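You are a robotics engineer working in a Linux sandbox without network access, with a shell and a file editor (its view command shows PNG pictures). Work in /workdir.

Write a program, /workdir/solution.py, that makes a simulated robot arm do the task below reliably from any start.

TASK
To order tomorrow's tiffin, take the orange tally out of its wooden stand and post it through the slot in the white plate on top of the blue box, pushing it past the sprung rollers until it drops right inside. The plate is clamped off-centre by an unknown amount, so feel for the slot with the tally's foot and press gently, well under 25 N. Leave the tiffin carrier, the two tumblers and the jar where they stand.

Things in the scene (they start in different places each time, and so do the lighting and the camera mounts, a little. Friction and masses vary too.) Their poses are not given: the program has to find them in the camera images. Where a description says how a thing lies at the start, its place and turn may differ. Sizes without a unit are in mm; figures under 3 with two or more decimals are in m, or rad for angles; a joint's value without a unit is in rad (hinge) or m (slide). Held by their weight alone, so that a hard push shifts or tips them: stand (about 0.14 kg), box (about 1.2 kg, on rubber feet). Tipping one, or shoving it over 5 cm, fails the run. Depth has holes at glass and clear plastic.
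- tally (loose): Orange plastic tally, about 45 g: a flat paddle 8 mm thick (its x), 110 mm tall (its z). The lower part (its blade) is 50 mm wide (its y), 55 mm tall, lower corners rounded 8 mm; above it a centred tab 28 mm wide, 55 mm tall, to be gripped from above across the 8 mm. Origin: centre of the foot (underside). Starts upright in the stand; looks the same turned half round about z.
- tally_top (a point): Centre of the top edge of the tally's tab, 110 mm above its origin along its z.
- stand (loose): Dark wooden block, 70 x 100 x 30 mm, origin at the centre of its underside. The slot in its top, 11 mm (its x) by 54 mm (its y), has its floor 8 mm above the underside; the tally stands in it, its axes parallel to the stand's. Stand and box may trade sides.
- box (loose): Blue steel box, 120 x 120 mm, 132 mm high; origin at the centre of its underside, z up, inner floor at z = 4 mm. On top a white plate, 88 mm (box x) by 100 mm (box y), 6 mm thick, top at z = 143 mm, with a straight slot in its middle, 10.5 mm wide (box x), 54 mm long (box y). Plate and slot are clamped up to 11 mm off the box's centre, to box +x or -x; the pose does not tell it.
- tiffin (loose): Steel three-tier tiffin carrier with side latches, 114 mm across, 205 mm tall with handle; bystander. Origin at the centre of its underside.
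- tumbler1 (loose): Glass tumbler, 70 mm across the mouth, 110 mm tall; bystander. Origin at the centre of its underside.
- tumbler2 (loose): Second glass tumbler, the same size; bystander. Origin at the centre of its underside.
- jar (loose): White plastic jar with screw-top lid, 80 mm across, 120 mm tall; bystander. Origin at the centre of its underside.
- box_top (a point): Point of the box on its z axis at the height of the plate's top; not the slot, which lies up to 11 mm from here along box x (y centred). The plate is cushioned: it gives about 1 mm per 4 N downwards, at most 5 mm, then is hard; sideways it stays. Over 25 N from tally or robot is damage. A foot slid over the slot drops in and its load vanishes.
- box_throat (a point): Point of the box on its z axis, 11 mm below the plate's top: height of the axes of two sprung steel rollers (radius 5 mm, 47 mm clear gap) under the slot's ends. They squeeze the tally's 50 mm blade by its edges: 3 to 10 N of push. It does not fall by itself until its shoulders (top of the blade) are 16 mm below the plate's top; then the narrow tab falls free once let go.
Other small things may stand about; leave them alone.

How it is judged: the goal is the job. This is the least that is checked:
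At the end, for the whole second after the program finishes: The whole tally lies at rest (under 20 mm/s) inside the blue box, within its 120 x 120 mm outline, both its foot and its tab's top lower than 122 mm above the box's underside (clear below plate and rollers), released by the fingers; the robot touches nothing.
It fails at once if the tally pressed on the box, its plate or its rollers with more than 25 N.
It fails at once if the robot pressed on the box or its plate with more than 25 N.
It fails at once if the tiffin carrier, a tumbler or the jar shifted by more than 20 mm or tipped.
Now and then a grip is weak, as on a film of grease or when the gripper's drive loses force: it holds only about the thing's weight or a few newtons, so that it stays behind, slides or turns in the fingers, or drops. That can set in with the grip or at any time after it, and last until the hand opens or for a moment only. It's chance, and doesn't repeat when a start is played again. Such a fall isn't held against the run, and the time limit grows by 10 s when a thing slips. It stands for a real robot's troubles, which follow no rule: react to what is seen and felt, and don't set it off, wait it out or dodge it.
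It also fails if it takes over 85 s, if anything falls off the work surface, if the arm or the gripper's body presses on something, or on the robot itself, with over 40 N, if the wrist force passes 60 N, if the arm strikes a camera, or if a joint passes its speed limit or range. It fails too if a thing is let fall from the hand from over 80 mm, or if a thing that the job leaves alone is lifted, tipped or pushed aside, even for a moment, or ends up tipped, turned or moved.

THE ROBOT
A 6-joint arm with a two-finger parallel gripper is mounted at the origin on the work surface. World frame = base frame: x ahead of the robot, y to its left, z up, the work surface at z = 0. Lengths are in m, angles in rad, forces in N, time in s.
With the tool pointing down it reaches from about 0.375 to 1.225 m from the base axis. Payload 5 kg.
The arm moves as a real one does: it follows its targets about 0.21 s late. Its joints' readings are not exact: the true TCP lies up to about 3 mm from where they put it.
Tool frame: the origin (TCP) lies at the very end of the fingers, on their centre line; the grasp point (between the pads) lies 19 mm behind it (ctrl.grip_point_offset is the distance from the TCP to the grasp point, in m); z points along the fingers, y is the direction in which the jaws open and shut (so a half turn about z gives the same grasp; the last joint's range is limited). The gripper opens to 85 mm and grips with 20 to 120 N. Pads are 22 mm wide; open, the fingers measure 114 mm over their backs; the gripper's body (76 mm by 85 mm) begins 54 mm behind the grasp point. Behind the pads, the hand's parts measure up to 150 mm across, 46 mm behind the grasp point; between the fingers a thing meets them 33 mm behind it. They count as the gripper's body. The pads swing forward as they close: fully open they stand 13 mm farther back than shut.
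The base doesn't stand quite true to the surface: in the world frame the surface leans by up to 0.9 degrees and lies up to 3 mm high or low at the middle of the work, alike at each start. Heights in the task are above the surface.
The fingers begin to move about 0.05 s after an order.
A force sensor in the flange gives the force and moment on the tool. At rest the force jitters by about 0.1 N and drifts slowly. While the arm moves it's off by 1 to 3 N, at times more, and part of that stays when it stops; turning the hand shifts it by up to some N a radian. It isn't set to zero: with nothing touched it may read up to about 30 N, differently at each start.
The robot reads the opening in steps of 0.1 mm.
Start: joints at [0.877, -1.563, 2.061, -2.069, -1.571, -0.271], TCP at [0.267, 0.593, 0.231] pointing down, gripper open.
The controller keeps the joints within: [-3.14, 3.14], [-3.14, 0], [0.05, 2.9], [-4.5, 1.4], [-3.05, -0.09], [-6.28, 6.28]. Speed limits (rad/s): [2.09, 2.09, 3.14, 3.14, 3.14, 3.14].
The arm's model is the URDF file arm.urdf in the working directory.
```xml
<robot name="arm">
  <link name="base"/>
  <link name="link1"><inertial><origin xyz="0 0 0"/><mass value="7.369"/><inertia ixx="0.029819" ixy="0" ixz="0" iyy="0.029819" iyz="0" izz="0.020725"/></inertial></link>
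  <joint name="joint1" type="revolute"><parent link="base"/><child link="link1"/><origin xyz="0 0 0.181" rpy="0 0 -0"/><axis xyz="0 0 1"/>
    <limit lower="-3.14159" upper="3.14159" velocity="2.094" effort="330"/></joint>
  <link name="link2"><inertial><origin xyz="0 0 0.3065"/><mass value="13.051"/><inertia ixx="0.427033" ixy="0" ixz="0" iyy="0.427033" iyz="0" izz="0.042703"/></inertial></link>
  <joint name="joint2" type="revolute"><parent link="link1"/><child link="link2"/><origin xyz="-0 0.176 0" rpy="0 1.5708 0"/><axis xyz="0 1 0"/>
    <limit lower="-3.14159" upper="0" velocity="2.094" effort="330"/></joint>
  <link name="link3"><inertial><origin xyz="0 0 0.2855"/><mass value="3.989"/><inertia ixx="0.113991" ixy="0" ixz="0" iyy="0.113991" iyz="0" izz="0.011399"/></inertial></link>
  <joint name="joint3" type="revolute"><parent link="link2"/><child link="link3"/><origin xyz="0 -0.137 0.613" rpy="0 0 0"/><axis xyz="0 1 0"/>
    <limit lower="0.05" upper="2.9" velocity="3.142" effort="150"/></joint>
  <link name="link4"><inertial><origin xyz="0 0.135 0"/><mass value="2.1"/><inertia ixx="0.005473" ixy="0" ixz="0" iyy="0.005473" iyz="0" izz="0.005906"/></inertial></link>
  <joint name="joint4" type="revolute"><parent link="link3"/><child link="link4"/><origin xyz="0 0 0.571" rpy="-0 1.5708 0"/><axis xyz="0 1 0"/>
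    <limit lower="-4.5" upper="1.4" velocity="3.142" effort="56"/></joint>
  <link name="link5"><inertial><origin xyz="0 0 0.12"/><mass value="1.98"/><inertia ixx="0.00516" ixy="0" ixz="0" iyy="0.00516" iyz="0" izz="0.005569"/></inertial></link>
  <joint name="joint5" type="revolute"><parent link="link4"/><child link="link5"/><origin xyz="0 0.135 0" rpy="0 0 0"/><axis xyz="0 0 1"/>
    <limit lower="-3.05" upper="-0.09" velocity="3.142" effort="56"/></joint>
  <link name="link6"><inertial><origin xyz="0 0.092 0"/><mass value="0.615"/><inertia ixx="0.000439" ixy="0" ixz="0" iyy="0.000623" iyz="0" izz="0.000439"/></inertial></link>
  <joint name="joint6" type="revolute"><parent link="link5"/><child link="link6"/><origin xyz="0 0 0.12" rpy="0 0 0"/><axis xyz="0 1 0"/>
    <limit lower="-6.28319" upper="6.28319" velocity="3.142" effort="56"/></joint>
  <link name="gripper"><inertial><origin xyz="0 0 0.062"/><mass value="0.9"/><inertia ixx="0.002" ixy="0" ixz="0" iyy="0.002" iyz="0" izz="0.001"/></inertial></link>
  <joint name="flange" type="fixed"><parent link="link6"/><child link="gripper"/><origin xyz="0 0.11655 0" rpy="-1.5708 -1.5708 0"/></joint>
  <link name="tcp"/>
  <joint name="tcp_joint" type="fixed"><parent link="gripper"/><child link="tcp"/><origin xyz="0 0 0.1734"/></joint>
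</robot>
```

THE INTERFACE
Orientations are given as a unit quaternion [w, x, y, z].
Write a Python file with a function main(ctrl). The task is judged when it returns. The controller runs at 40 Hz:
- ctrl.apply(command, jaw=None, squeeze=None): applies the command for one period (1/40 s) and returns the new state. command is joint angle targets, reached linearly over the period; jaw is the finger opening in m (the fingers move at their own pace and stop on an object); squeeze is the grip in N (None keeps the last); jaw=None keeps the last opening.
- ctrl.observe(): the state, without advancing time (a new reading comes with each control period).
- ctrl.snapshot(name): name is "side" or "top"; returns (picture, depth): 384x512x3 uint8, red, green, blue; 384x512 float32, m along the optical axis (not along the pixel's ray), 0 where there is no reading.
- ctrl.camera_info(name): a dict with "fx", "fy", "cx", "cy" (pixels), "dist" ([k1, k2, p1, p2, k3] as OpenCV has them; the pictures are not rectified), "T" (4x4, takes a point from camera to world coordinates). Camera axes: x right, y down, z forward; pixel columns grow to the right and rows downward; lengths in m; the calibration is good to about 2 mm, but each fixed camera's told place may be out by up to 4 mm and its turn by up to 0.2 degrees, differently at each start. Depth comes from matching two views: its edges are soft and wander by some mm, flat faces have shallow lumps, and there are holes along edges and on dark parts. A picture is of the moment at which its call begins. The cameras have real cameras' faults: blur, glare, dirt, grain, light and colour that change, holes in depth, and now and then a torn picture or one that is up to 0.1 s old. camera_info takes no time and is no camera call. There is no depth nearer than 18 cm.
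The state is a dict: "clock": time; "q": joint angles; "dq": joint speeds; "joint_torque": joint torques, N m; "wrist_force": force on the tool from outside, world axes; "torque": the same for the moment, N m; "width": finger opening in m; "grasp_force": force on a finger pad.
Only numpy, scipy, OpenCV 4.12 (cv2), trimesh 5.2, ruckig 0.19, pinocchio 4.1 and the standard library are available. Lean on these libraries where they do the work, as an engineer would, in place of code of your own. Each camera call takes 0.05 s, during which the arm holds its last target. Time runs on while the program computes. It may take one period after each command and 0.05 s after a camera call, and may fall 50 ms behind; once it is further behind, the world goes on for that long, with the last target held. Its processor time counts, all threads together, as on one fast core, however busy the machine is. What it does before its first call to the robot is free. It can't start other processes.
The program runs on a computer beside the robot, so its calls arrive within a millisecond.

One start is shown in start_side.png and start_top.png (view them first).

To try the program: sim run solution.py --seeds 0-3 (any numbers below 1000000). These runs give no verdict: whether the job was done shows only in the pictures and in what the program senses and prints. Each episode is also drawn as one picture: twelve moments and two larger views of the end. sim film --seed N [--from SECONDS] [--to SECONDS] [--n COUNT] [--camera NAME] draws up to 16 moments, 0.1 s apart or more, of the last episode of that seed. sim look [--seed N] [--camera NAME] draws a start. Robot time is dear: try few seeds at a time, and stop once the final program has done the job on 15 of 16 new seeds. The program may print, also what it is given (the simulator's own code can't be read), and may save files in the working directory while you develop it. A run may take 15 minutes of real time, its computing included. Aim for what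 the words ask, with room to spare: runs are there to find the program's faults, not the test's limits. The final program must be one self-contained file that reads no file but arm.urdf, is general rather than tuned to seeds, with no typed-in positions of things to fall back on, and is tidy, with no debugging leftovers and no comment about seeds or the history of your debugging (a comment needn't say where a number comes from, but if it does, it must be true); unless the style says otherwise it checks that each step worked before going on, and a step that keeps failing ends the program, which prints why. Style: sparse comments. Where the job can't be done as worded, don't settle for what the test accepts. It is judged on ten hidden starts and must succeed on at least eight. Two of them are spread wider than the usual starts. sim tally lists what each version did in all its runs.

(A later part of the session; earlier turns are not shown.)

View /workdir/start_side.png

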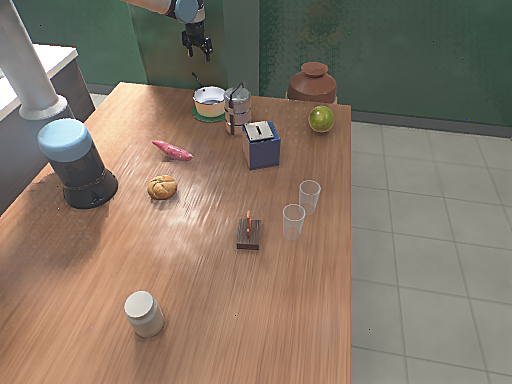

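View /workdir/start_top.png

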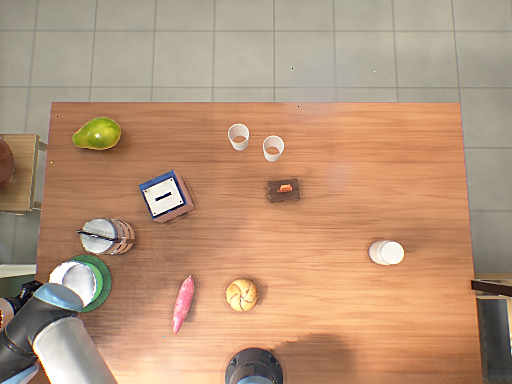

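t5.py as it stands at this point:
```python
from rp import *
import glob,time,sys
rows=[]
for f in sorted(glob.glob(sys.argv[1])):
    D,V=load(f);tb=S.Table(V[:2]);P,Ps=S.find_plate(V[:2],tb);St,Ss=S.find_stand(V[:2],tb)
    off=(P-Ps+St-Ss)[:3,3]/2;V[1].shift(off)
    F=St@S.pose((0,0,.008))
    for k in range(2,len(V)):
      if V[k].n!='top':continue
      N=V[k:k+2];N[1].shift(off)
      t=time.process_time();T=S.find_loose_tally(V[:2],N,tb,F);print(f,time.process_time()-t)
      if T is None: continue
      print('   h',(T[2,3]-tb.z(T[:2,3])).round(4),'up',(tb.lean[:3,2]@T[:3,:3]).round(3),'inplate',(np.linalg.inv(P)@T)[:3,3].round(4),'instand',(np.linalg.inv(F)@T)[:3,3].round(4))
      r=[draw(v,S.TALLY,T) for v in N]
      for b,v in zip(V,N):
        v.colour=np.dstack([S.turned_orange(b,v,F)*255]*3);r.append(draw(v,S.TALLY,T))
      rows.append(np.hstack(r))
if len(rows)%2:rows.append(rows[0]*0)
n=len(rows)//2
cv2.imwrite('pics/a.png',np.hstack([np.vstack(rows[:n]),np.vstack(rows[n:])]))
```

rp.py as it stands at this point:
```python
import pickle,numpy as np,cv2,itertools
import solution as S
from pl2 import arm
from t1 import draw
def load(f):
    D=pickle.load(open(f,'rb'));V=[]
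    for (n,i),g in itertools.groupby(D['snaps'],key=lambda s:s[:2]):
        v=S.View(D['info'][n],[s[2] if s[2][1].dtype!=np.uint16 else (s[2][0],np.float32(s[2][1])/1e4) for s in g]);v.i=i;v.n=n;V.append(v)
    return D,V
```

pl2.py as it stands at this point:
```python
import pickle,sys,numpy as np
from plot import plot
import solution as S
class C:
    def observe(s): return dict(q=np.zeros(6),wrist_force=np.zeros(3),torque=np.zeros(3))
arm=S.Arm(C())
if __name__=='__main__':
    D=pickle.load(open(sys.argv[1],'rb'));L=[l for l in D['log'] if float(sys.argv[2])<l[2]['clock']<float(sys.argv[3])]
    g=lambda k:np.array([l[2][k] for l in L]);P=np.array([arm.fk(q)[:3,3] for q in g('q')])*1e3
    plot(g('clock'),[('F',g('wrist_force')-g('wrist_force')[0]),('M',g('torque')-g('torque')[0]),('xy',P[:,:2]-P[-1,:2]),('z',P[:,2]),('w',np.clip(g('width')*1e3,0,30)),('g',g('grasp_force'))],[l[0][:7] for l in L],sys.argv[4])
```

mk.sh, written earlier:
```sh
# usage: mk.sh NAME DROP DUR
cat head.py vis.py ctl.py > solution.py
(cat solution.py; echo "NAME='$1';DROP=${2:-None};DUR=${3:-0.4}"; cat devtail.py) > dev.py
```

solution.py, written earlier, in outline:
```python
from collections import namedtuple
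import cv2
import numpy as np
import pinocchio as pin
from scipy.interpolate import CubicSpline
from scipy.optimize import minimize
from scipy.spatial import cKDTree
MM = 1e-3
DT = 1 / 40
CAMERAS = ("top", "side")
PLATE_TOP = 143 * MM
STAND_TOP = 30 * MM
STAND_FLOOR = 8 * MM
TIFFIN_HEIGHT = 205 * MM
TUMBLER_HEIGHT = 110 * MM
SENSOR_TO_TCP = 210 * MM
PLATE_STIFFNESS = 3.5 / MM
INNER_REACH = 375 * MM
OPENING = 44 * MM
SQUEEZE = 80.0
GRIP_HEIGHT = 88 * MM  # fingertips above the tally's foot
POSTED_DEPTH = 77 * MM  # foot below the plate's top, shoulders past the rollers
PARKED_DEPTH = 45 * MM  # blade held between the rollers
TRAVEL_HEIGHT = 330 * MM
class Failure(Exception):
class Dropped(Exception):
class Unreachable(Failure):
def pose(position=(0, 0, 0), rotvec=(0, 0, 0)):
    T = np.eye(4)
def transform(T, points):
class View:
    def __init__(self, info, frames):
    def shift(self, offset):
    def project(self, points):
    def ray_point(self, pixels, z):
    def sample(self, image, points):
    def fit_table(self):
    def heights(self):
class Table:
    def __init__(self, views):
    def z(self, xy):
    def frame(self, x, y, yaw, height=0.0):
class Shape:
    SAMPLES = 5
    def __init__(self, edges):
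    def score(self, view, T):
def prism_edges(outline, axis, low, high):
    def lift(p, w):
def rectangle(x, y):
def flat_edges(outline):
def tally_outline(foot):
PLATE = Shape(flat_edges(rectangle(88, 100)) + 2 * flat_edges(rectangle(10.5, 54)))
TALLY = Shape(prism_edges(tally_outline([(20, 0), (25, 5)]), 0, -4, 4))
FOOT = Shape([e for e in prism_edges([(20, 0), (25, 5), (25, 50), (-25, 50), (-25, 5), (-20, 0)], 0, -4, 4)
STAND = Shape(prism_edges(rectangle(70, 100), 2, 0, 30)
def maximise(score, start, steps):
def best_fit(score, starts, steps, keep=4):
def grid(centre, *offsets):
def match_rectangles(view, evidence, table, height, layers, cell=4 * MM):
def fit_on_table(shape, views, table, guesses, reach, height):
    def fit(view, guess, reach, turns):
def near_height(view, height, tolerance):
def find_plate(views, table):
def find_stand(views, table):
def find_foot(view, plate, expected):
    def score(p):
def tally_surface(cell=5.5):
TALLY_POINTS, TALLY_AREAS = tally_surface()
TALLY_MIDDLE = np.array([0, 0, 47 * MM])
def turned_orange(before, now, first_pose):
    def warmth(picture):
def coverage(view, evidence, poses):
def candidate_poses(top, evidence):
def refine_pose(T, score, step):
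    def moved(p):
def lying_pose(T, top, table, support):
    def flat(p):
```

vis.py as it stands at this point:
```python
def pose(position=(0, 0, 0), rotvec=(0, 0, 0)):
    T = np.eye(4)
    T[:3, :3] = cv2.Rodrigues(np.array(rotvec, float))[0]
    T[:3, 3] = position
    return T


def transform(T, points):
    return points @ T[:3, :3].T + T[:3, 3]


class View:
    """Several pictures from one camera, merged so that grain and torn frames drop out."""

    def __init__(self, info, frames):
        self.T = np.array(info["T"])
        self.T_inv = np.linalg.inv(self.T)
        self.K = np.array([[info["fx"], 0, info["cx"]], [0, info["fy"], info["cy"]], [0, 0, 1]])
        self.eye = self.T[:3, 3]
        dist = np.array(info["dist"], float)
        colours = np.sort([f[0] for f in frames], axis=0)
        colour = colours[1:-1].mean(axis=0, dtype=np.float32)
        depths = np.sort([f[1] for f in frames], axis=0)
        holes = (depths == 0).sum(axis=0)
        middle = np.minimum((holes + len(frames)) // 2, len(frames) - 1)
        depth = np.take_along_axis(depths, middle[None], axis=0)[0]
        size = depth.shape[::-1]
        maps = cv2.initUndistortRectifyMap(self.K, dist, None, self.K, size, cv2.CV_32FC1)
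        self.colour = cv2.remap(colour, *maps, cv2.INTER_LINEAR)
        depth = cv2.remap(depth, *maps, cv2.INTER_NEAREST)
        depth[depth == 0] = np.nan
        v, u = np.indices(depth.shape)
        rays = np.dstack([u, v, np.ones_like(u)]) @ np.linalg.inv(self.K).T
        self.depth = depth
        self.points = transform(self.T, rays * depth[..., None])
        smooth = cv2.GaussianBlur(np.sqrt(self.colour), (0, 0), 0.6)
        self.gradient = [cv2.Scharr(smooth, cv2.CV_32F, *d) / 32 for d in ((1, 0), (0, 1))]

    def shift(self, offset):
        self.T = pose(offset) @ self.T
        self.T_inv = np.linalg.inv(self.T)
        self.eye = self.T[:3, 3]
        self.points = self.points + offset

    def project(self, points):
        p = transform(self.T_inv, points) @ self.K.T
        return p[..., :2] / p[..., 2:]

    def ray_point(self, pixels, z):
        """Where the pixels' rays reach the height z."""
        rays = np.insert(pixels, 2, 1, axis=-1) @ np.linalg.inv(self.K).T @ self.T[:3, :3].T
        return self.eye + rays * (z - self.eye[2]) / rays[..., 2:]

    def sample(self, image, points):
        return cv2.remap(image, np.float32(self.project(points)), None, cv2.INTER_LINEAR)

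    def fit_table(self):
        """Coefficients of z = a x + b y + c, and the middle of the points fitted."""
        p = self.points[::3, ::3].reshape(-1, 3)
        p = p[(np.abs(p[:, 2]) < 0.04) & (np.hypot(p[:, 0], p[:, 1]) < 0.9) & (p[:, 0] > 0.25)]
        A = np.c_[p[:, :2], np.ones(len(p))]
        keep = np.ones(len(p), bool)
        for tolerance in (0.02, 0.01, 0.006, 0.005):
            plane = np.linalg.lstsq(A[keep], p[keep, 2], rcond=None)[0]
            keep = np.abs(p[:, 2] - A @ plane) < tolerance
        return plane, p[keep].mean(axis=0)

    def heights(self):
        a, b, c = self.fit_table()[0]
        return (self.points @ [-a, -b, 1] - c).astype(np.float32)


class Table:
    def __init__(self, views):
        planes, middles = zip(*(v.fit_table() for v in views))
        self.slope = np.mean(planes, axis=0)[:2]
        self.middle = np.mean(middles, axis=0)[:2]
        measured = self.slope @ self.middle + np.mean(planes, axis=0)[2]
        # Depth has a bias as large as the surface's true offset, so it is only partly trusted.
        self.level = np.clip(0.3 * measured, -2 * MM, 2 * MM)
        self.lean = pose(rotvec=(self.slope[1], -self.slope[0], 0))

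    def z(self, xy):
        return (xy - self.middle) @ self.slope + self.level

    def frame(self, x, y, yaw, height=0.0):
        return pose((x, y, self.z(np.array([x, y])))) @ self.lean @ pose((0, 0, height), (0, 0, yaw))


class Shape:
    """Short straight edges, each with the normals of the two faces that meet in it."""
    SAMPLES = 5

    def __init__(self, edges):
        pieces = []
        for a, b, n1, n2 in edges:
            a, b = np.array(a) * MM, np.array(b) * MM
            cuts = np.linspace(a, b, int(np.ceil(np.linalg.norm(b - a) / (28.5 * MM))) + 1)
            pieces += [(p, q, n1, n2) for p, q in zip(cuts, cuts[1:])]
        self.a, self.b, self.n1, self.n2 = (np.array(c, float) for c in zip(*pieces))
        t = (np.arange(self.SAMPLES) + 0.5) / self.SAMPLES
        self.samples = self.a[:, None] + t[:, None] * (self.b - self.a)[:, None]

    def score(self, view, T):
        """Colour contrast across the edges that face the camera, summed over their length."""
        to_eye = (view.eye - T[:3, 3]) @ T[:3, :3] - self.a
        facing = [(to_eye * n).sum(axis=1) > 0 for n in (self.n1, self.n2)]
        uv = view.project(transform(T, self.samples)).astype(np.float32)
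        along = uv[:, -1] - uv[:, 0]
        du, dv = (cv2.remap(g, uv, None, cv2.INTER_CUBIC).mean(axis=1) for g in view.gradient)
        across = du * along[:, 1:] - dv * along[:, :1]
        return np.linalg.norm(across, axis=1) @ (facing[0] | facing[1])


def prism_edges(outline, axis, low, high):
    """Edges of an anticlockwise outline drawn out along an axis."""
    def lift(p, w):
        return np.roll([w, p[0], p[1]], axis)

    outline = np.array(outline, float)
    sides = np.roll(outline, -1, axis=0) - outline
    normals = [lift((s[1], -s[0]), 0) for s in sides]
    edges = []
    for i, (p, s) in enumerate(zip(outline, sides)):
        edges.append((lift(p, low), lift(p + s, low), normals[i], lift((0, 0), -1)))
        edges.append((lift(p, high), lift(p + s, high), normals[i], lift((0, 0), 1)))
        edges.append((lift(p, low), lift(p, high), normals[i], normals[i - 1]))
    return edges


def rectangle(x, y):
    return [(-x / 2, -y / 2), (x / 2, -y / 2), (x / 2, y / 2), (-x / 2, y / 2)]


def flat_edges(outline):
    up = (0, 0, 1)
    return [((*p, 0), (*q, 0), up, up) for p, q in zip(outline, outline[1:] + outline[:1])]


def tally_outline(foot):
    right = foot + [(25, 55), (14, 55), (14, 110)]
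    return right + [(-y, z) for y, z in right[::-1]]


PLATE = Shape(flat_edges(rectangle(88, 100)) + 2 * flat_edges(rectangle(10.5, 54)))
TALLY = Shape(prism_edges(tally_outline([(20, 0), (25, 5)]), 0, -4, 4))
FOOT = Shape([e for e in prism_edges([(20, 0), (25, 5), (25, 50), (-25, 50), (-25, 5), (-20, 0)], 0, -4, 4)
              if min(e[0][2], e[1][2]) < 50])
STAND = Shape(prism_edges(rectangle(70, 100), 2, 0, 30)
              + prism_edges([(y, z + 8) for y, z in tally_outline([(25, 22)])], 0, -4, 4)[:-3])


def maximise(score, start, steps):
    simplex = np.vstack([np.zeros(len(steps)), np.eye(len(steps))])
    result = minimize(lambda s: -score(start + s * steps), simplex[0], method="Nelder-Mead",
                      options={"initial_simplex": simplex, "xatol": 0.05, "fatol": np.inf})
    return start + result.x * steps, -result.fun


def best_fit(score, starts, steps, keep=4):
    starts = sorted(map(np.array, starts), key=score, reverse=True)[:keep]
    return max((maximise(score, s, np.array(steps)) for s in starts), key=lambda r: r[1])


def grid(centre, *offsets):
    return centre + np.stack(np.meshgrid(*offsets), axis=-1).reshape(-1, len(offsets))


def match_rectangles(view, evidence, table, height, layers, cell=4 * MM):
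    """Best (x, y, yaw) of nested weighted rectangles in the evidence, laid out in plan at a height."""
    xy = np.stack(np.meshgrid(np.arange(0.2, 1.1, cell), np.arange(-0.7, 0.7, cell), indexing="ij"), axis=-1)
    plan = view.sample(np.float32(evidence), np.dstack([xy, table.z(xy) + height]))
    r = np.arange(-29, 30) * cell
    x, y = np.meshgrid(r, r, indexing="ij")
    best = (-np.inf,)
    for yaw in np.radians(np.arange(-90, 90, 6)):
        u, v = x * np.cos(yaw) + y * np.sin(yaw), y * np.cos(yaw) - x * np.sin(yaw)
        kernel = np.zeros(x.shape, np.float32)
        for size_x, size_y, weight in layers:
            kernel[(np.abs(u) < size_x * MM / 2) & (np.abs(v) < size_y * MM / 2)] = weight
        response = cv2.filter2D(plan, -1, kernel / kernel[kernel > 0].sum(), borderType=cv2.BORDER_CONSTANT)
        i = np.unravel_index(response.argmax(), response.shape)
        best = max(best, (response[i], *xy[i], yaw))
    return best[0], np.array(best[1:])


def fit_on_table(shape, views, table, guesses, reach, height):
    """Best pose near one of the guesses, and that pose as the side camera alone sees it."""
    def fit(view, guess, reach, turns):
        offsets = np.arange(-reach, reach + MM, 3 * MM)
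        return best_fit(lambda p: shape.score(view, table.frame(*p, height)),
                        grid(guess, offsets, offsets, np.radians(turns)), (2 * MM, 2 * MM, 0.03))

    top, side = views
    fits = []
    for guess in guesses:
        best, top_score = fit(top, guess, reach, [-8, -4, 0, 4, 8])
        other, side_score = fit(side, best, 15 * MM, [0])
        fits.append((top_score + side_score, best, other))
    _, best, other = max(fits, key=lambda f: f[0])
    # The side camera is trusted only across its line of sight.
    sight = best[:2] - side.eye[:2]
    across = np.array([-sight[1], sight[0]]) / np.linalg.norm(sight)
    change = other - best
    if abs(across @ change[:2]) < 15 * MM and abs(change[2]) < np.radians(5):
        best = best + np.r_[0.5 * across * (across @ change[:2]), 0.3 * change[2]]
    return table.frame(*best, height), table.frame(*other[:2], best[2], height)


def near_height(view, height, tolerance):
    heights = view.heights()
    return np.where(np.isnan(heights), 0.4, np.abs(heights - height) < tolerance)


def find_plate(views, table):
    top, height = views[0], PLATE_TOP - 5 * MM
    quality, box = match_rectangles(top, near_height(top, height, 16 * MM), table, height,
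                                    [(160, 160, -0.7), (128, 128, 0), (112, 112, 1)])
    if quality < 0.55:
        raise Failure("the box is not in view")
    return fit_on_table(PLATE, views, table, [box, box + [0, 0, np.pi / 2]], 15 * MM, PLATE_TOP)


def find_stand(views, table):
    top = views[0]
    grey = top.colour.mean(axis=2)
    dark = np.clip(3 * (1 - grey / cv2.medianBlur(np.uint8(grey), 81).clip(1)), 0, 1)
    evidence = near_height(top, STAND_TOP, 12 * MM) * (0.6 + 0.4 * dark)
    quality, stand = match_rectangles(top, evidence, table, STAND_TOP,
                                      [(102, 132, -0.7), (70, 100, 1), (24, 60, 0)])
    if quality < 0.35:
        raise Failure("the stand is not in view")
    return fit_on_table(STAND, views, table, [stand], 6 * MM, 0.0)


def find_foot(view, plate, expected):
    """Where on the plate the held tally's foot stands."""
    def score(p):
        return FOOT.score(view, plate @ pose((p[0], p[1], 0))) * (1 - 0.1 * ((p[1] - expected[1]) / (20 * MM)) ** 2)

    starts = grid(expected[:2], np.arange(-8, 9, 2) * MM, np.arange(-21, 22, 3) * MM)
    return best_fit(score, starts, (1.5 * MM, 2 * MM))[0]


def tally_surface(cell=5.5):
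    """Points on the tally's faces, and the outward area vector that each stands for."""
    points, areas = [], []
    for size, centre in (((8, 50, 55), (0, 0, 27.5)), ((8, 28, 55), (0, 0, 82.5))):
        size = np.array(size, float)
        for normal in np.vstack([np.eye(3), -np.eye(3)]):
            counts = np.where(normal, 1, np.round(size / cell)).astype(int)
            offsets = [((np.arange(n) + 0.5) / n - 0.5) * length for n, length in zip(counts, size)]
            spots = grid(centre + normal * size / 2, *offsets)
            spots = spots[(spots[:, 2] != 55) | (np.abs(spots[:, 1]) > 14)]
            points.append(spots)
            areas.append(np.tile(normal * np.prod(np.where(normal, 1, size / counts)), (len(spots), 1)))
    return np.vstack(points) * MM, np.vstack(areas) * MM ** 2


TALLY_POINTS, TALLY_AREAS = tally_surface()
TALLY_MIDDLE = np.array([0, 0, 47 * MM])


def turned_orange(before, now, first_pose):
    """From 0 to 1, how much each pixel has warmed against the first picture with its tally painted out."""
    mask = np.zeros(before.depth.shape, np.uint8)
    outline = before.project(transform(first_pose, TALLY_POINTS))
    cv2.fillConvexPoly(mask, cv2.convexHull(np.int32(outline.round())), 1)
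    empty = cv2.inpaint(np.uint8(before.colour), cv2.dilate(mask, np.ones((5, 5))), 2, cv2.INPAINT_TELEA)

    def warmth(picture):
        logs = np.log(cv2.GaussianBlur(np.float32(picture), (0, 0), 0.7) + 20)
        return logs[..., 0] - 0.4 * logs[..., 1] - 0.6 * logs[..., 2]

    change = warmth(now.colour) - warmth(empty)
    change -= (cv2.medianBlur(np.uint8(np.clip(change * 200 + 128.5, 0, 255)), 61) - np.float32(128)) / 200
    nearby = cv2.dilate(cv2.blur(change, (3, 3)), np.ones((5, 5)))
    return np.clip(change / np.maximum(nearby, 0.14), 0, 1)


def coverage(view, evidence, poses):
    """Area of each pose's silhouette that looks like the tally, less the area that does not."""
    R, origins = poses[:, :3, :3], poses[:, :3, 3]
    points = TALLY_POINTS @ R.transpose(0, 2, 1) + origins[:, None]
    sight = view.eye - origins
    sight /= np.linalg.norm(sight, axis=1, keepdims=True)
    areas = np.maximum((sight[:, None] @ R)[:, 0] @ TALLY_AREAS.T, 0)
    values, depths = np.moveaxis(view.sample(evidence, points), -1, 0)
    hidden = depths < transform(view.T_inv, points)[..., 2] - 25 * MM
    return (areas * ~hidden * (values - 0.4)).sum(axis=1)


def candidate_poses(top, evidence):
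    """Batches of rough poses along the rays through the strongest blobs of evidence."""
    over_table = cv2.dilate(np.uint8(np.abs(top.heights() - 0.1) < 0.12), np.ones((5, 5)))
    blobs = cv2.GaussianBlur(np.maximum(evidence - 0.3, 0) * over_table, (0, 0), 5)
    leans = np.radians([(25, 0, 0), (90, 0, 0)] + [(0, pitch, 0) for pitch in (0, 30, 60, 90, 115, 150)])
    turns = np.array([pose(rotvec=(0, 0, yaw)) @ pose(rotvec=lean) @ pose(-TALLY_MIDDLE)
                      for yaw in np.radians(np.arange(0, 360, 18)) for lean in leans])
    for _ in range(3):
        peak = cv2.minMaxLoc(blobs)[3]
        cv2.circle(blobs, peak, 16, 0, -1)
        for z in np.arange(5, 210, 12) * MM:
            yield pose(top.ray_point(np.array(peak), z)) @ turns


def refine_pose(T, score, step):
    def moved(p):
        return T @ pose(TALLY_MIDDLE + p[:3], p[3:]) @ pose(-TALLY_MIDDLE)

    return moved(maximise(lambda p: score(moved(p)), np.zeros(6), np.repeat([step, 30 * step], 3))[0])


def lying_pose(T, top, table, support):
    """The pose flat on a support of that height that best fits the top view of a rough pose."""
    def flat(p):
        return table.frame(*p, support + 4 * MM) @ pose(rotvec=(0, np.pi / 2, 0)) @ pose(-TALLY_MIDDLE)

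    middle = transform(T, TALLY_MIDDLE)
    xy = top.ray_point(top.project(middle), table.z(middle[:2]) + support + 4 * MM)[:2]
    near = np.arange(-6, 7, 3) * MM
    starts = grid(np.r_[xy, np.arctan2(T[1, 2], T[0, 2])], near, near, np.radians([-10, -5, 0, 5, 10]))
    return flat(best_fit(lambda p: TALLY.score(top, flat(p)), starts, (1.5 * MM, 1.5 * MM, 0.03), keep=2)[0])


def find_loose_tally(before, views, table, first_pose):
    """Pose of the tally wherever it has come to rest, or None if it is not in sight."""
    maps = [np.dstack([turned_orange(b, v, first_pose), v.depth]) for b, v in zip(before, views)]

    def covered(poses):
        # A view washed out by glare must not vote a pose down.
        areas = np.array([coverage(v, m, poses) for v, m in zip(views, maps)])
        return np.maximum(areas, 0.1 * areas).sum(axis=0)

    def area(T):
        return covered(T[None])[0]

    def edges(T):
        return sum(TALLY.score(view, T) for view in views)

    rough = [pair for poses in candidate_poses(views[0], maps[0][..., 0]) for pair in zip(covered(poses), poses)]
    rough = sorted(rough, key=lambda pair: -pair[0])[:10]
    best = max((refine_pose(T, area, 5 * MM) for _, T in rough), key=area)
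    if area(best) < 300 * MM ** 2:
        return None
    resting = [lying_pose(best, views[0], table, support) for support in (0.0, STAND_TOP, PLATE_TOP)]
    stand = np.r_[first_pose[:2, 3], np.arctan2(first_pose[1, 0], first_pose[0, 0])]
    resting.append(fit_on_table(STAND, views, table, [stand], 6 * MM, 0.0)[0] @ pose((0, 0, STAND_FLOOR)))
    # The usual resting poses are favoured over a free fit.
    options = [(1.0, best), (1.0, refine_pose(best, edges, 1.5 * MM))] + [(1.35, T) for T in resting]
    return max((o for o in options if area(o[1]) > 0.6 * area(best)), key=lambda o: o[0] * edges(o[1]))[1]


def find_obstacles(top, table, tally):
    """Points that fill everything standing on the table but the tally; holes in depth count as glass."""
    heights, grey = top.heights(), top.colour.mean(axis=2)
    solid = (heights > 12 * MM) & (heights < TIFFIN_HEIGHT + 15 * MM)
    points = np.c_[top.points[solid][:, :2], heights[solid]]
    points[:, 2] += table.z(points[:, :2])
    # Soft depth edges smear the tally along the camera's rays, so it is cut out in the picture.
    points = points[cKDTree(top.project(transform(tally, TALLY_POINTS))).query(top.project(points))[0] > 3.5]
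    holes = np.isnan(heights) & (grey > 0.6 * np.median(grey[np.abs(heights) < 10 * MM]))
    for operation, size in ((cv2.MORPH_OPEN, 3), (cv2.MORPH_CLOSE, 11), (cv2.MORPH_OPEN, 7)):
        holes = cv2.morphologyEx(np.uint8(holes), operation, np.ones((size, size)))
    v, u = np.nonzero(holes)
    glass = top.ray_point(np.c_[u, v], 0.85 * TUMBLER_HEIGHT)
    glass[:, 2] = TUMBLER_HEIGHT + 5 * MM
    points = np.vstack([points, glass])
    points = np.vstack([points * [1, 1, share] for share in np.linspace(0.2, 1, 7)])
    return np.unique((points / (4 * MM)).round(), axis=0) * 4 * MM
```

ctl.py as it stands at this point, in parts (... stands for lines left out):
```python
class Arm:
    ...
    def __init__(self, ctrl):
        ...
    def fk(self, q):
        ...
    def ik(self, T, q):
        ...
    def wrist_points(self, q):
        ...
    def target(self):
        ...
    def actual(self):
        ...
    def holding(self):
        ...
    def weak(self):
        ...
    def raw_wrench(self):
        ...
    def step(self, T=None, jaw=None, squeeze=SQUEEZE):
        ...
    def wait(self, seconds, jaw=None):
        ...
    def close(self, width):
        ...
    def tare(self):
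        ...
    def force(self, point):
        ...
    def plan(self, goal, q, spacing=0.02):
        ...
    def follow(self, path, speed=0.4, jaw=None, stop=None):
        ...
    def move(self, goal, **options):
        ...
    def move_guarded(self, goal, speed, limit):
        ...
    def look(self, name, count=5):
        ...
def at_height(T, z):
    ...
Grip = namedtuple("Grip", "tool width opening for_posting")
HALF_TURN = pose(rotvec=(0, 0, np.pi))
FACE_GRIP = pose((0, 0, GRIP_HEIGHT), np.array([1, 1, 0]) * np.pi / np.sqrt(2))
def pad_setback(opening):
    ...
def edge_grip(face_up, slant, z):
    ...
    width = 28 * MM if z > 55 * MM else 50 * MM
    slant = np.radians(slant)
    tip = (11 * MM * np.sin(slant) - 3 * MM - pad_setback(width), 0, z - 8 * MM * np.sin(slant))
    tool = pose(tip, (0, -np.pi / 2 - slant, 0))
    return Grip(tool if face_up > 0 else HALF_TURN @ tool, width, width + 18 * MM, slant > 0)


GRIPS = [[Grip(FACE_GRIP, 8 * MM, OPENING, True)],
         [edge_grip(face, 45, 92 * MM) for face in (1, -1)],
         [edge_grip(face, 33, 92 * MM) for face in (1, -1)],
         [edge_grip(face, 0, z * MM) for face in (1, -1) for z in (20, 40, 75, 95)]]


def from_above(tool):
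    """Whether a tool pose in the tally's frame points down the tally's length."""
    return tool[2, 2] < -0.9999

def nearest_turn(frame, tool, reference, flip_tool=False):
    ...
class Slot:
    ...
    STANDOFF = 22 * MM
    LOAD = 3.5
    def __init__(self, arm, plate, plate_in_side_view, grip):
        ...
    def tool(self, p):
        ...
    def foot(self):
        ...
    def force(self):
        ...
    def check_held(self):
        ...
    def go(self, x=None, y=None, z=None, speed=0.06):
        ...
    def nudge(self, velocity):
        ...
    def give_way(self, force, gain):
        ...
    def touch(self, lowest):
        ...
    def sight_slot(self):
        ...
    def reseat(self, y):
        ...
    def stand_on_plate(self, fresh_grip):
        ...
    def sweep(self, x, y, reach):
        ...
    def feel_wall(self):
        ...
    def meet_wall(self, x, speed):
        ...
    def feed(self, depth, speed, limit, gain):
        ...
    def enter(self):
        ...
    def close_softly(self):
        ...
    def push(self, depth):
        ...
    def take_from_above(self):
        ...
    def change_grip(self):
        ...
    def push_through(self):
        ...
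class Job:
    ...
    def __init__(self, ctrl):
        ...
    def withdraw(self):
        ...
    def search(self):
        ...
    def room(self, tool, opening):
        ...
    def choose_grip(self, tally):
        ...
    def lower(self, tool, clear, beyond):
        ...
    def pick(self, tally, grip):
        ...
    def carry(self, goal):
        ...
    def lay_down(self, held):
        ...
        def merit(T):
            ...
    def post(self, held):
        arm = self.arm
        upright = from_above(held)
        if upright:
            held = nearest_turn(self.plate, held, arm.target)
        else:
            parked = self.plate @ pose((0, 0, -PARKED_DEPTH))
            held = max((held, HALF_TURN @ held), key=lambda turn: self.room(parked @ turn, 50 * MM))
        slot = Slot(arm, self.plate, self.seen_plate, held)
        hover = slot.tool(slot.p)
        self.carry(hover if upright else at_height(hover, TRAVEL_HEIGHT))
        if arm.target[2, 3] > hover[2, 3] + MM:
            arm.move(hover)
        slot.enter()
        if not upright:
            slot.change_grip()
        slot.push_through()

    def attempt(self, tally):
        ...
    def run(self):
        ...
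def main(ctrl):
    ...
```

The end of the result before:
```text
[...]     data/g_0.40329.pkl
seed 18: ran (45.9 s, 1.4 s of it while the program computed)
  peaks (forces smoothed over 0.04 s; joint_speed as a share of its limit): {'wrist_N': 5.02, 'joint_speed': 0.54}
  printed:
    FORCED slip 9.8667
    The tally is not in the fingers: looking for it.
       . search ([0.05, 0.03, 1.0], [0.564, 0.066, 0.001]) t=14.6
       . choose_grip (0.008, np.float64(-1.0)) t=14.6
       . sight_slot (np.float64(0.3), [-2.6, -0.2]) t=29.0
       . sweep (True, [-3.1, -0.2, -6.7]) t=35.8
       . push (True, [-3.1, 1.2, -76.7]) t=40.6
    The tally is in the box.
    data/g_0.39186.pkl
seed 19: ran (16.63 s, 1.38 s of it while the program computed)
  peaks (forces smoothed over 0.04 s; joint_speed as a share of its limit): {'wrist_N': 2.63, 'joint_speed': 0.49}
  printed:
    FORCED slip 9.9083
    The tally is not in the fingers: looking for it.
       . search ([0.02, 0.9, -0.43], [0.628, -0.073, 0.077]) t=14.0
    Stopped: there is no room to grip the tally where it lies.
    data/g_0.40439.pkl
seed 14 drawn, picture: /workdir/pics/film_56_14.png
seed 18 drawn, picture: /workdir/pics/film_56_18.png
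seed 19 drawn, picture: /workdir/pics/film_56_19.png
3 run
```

```bash
cd /workdir; OMP_NUM_THREADS=1 python3 t5.py 'data/g_0.404*'; python3 -c "
import cv2;a=cv2.imread('pics/a.png');cv2.imwrite('pics/a.png',cv2.resize(a[:,:960],None,fx=2,fy=2))"; sim film --seed 19 --from 9.8 --to 11.5 --n 12
```

View /workdir/pics/a.png

```text
data/g_0.40439.pkl 0.761534774
   h 0.0798 up [ 0.055  0.975 -0.217] inplate [ 0.0094  0.0653 -0.0632] instand [ 0.1208 -0.2765  0.0718]
picture: /workdir/pics/part_1_19.png
```

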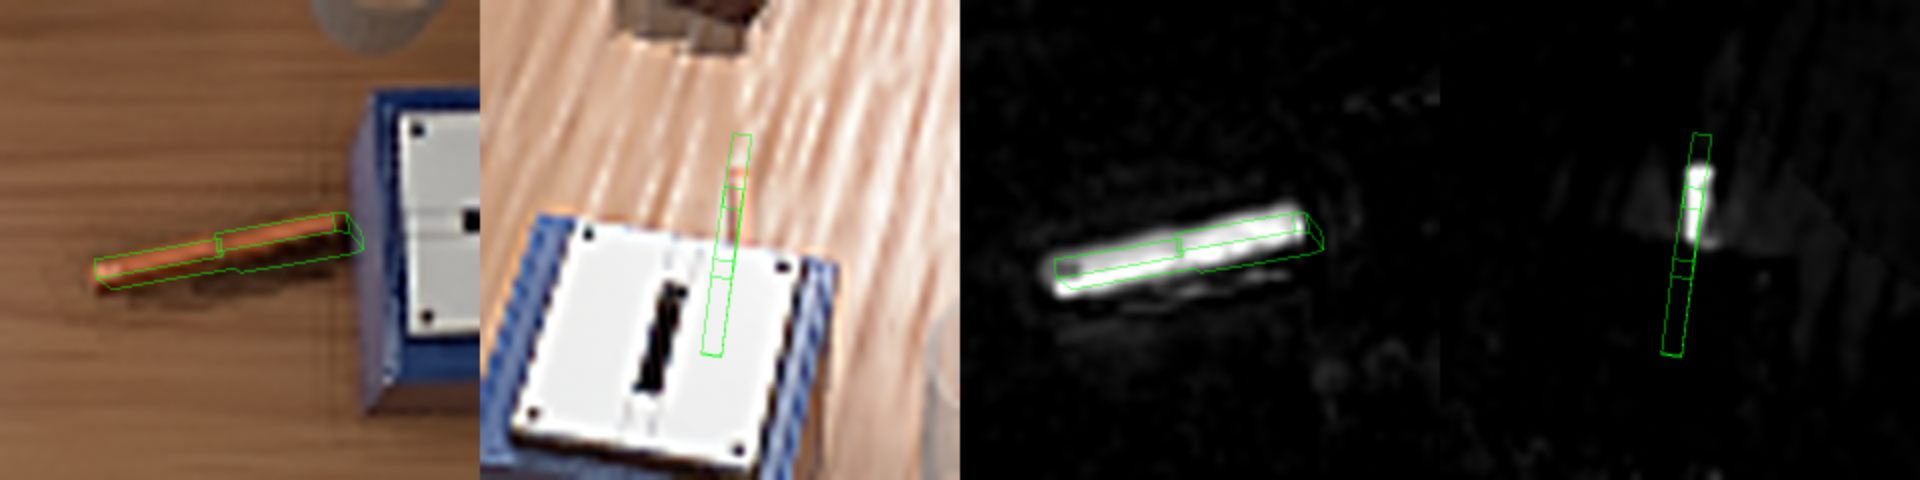

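```bash
cd /workdir; python3 - <<'E'
def rep(s,a,b):
    assert a in s,a
    return s.replace(a,b)
s=open('vis.py').read()
a=s.index("def lying_pose");b=s.index("def find_loose_tally")
s=s[:a]+'''def lying_pose(T, top, table, height, roll):
    """The level pose, its axis at that height and rolled so, that best fits the top view of a rough pose."""
    def lying(p):
        return table.frame(*p, height) @ tipped

    tipped = pose(rotvec=(0, np.pi / 2, 0)) @ pose(-TALLY_MIDDLE, (0, 0, roll))
    middle = transform(T, TALLY_MIDDLE)
    xy = top.ray_point(top.project(middle), table.z(middle[:2]) + height)[:2]
    near = np.arange(-6, 7, 3) * MM
    starts = grid(np.r_[xy, np.arctan2(T[1, 2], T[0, 2])], near, near, np.radians([-10, -5, 0, 5, 10]))
    return lying(best_fit(lambda p: TALLY.score(top, lying(p)), starts, (1.5 * MM, 1.5 * MM, 0.03), keep=2)[0])


'''+s[b:]
s=rep(s,'''    resting = [lying_pose(best, views[0], table, support) for support in (0.0, STAND_TOP, PLATE_TOP)]
''','''    resting = [lying_pose(best, views[0], table, support + height, roll)
               for support in (0.0, STAND_TOP, PLATE_TOP) for height, roll in ((4 * MM, 0), (25 * MM, np.pi / 2))]
''')
s=rep(s,"    options = [(1.0, best)","    options = [(1.0, best)")
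open('vis.py','w').write(s)
s=open('ctl.py').read()
s=rep(s,'''GRIPS = [[Grip(FACE_GRIP, 8 * MM, OPENING, True)],
         [edge_grip(face, 45, 92 * MM) for face in (1, -1)],
         [edge_grip(face, 33, 92 * MM) for face in (1, -1)],
''','''def slanting_face_grip(edge_up, slant):
    """Across the faces of the tab of a tally that lies on one edge."""
    turn = pose((0, -5 * MM * edge_up, 82 * MM), (edge_up * np.radians(slant - 90), 0, 0))
    return Grip(turn @ pose((0, 0, -GRIP_HEIGHT)) @ FACE_GRIP, 8 * MM, OPENING, True)


GRIPS = [[Grip(FACE_GRIP, 8 * MM, OPENING, True)],
         [edge_grip(face, 45, 92 * MM) for face in (1, -1)],
         [edge_grip(face, 33, 92 * MM) for face in (1, -1)],
         [slanting_face_grip(edge, slant) for edge in (1, -1) for slant in (45, 33)],
''')
s=rep(s,'''            held = max((held, HALF_TURN @ held), key=lambda turn: self.room(parked @ turn, 50 * MM))
''','''            sight = parked[:3, 3] - self.first_views[1].eye

            def merit(turn):
                """Enough room first, then leaning away from the side camera."""
                return min(self.room(parked @ turn, 50 * MM), 25 * MM), -(parked @ turn)[:3, 2] @ sight

            held = max((held, HALF_TURN @ held), key=merit)
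''')
open('ctl.py','w').write(s)
E
sh mk.sh g "(1.7,2.6)"; python3 -c "
import solution as S
for g in S.GRIPS[3]: print(g.tool[:3].round(3).tolist())"; OMP_NUM_THREADS=1 python3 t5.py 'data/[defg]_*' | grep -v pkl| cut -c1-50;  sim run dev.py --seeds 19
```

```text
[[0.0, 1.0, 0.0, 0.0], [0.707, 0.0, -0.707, -0.005], [-0.707, -0.0, -0.707, 0.082]]
[[0.0, 1.0, 0.0, 0.0], [0.545, 0.0, -0.839, -0.005], [-0.839, -0.0, -0.545, 0.082]]
[[0.0, 1.0, 0.0, 0.0], [0.707, 0.0, 0.707, 0.005], [0.707, 0.0, -0.707, 0.082]]
[[0.0, 1.0, 0.0, 0.0], [0.545, 0.0, 0.839, 0.005], [0.839, 0.0, -0.545, 0.082]]
   h 0.008 up [-0.  0.  1.] inplate [-0.2748  0.55
   h 0.004 up [-1.  0.  0.] inplate [ 0.2329  0.03
   h 0.1449 up [-0.004  0.001  1.   ] inplate [0.0
   h 0.0234 up [0.014 0.506 0.862] inplate [ 0.074
   h 0.004 up [-1.  0.  0.] inplate [ 0.2056 -0.17
   h 0.144 up [0.    0.018 1.   ] inplate [ 0.0237
   h 0.1457 up [-0.021 -0.041  0.999] inplate [ 0.
   h 0.1454 up [ 0.001 -0.001  1.   ] inplate [0.0
   h 0.0191 up [0.012 0.493 0.87 ] inplate [ 0.072
   h 0.004 up [-1.  0.  0.] inplate [ 0.1278 -0.32
   h 0.0293 up [-0.499  0.171  0.85 ] inplate [-0.
   h 0.004 up [-1. -0.  0.] inplate [ 0.0184  0.33
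   h 0.004 up [-1.  0.  0.] inplate [ 0.0753 -0.35
   h -0.0016 up [0.06  0.08  0.995] inplate [ 0.14
   h 0.008 up [-0.  0.  1.] inplate [-0.0543  0.42
   h 0.055 up [-0.  1.  0.] inplate [ 0.0141  0.06
seed 19: ran (95.07 s, 1.55 s of it while the program computed)
  peaks (forces smoothed over 0.04 s; joint_speed as a share of its limit): {'wrist_N': 5.64, 'joint_speed': 0.49}
  printed:
    FORCED slip 9.9
    The tally is not in the fingers: looking for it.
       . search ([-0.01, 1.0, -0.0], [0.632, -0.088, 0.055]) t=14.0
       . choose_grip (0.008, np.float64(-0.54)) t=14.0
       . sight_slot (np.float64(10.1), [3.8, -8.1]) t=32.3
    The tally may have slipped in the fingers: gripping it afresh.
       . sight_slot (np.float64(0.6), [2.7, -2.6]) t=36.5
       . sweep (False, [10.8, -2.6, -0.4]) t=42.7
    The foot did not find the slot.
       . sight_slot (np.float64(0.4), [3.3, -4.5]) t=48.6
    The tally may have slipped in the fingers: gripping it afresh.
    WEAK at 51.46 tare 7.6
       . sight_slot (np.float64(1.7), [7.0, -19.4]) t=52.7
       . sweep (False, [14.0, -3.0, 0.7]) t=60.2
    The foot did not find the slot.
       . sight_slot (np.float64(1.8), [7.2, -19.8]) t=66.4
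    The tally may have slipped in the fingers: gripping it afresh.
       . sight_slot (np.float64(0.3), [3.0, -4.1]) t=70.7
       . sweep (False, [-3.1, 2.1, -2.7]) t=77.2
    The foot did not find the slot.
       . sight_slot (np.float64(0.3), [3.0, -3.5]) t=81.7
       . sweep (False, [14.0, -9.5, -0.7]) t=89.2
    The foot did not find the slot.
    Stopped: the slot could not be found by feel.
    data/g_0.40439.pkl
seed 19 drawn, picture: /workdir/pics/film_57_19.png
1 run
```

```bash
cd /workdir; cat > t10.py <<'E'
from rp import *
import sys
D,V=load(sys.argv[1]);tb=S.Table(V[:2]);P,Ps=S.find_plate(V[:2],tb);ims=[]
for v in V[1:]:
    if v.n=='side':
        c=v.project(Ps[:3,3]).astype(int);ims.append(cv2.resize(np.uint8(v.colour[c[1]-65:c[1]+25,c[0]-30:c[0]+30,::-1]),None,fx=4,fy=4,interpolation=cv2.INTER_CUBIC))
cv2.imwrite('pics/a.png',np.hstack(ims))
E
python3 t10.py data/g_0.40439.pkl; python3 pl2.py data/g_0.40439.pkl 18 80 pics/b.png
```

View /workdir/pics/a.png

View /workdir/pics/b.png

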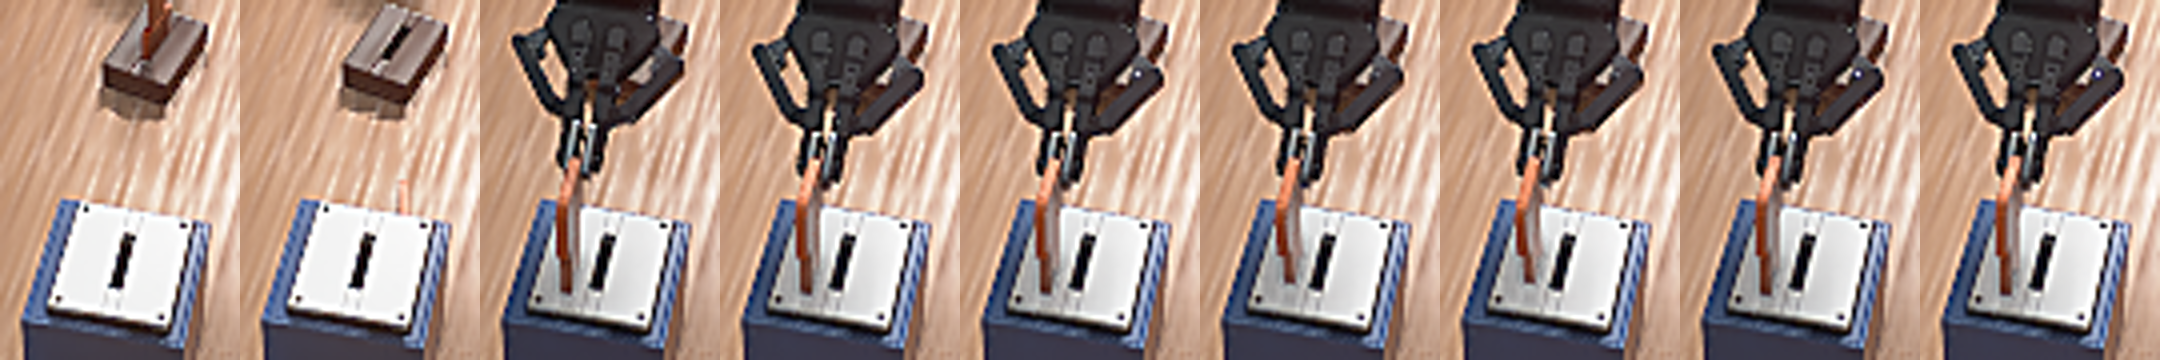

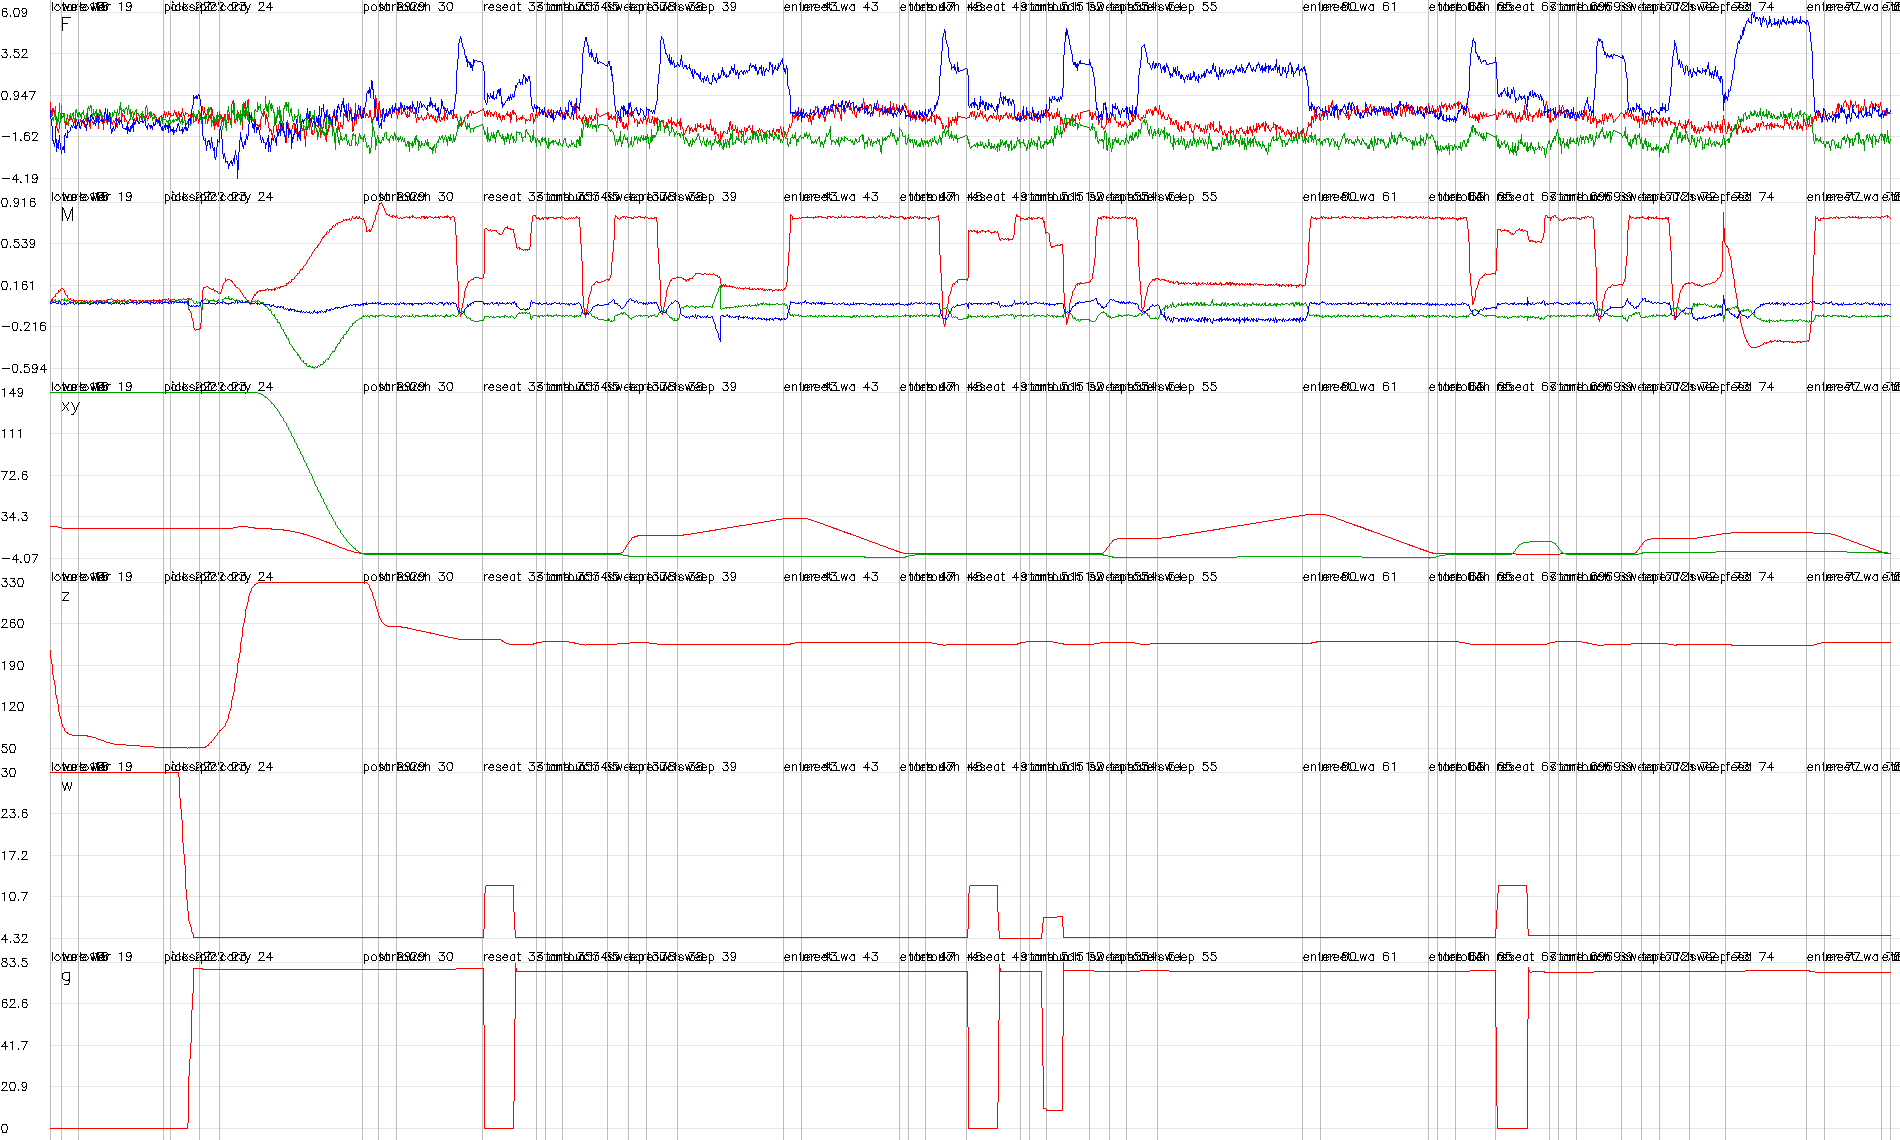

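```bash
cd /workdir; cat > t11.py <<'E'
from rp import *
D,V=load('data/g_0.40439.pkl');tb=S.Table(V[:2]);P,Ps=S.find_plate(V[:2],tb);St,Ss=S.find_stand(V[:2],tb)
off=(P-Ps+St-Ss)[:3,3]/2;V[1].shift(off);F=St@S.pose((0,0,.008));N=V[2:4];N[1].shift(off)
T=S.find_loose_tally(V[:2],N,tb,F)
maps=[np.dstack([S.turned_orange(b,v,F),v.depth]) for b,v in zip(V,N)]
flip=S.pose((0,0,.11),(np.pi,0,0));ims=[]
for nm,G in(('same',T),('flip',T@flip)):
  for h in(.025,.055):
    L=S.lying_pose(G,N[0],tb,h,np.pi/2)
    line=S.transform(L,np.c_[np.zeros(10),np.full(10,.018),np.arange(.01,.101,.01)])[None]
    print(nm,h,[round(S.TALLY.score(v,L)) for v in N],[round(S.coverage(v,m,L[None])[0]*1e6) for v,m in zip(N,maps)],(N[0].sample(N[0].heights(),line)*1e3).round())
    ims+=[draw(v,S.TALLY,L) for v in N]
cv2.imwrite('pics/a.png',np.hstack(ims))
E
python3 t11.py
```

View /workdir/pics/a.png

```text
same 0.025 [168, 25] [524, -38] [[21. 22. 22. 24. 28. 37. 37. 36. 37. 36.]]
same 0.055 [167, 37] [507, 91] [[26. 22. 21. 23. 28. 37. 37. 36. 37. 36.]]
flip 0.025 [179, 43] [633, 25] [[27. 33. 32. 35. 37. 29. 26. 27. 27. 28.]]
flip 0.055 [180, 29] [612, 28] [[26. 31. 33. 34. 37. 29. 26. 26. 28. 29.]]
```

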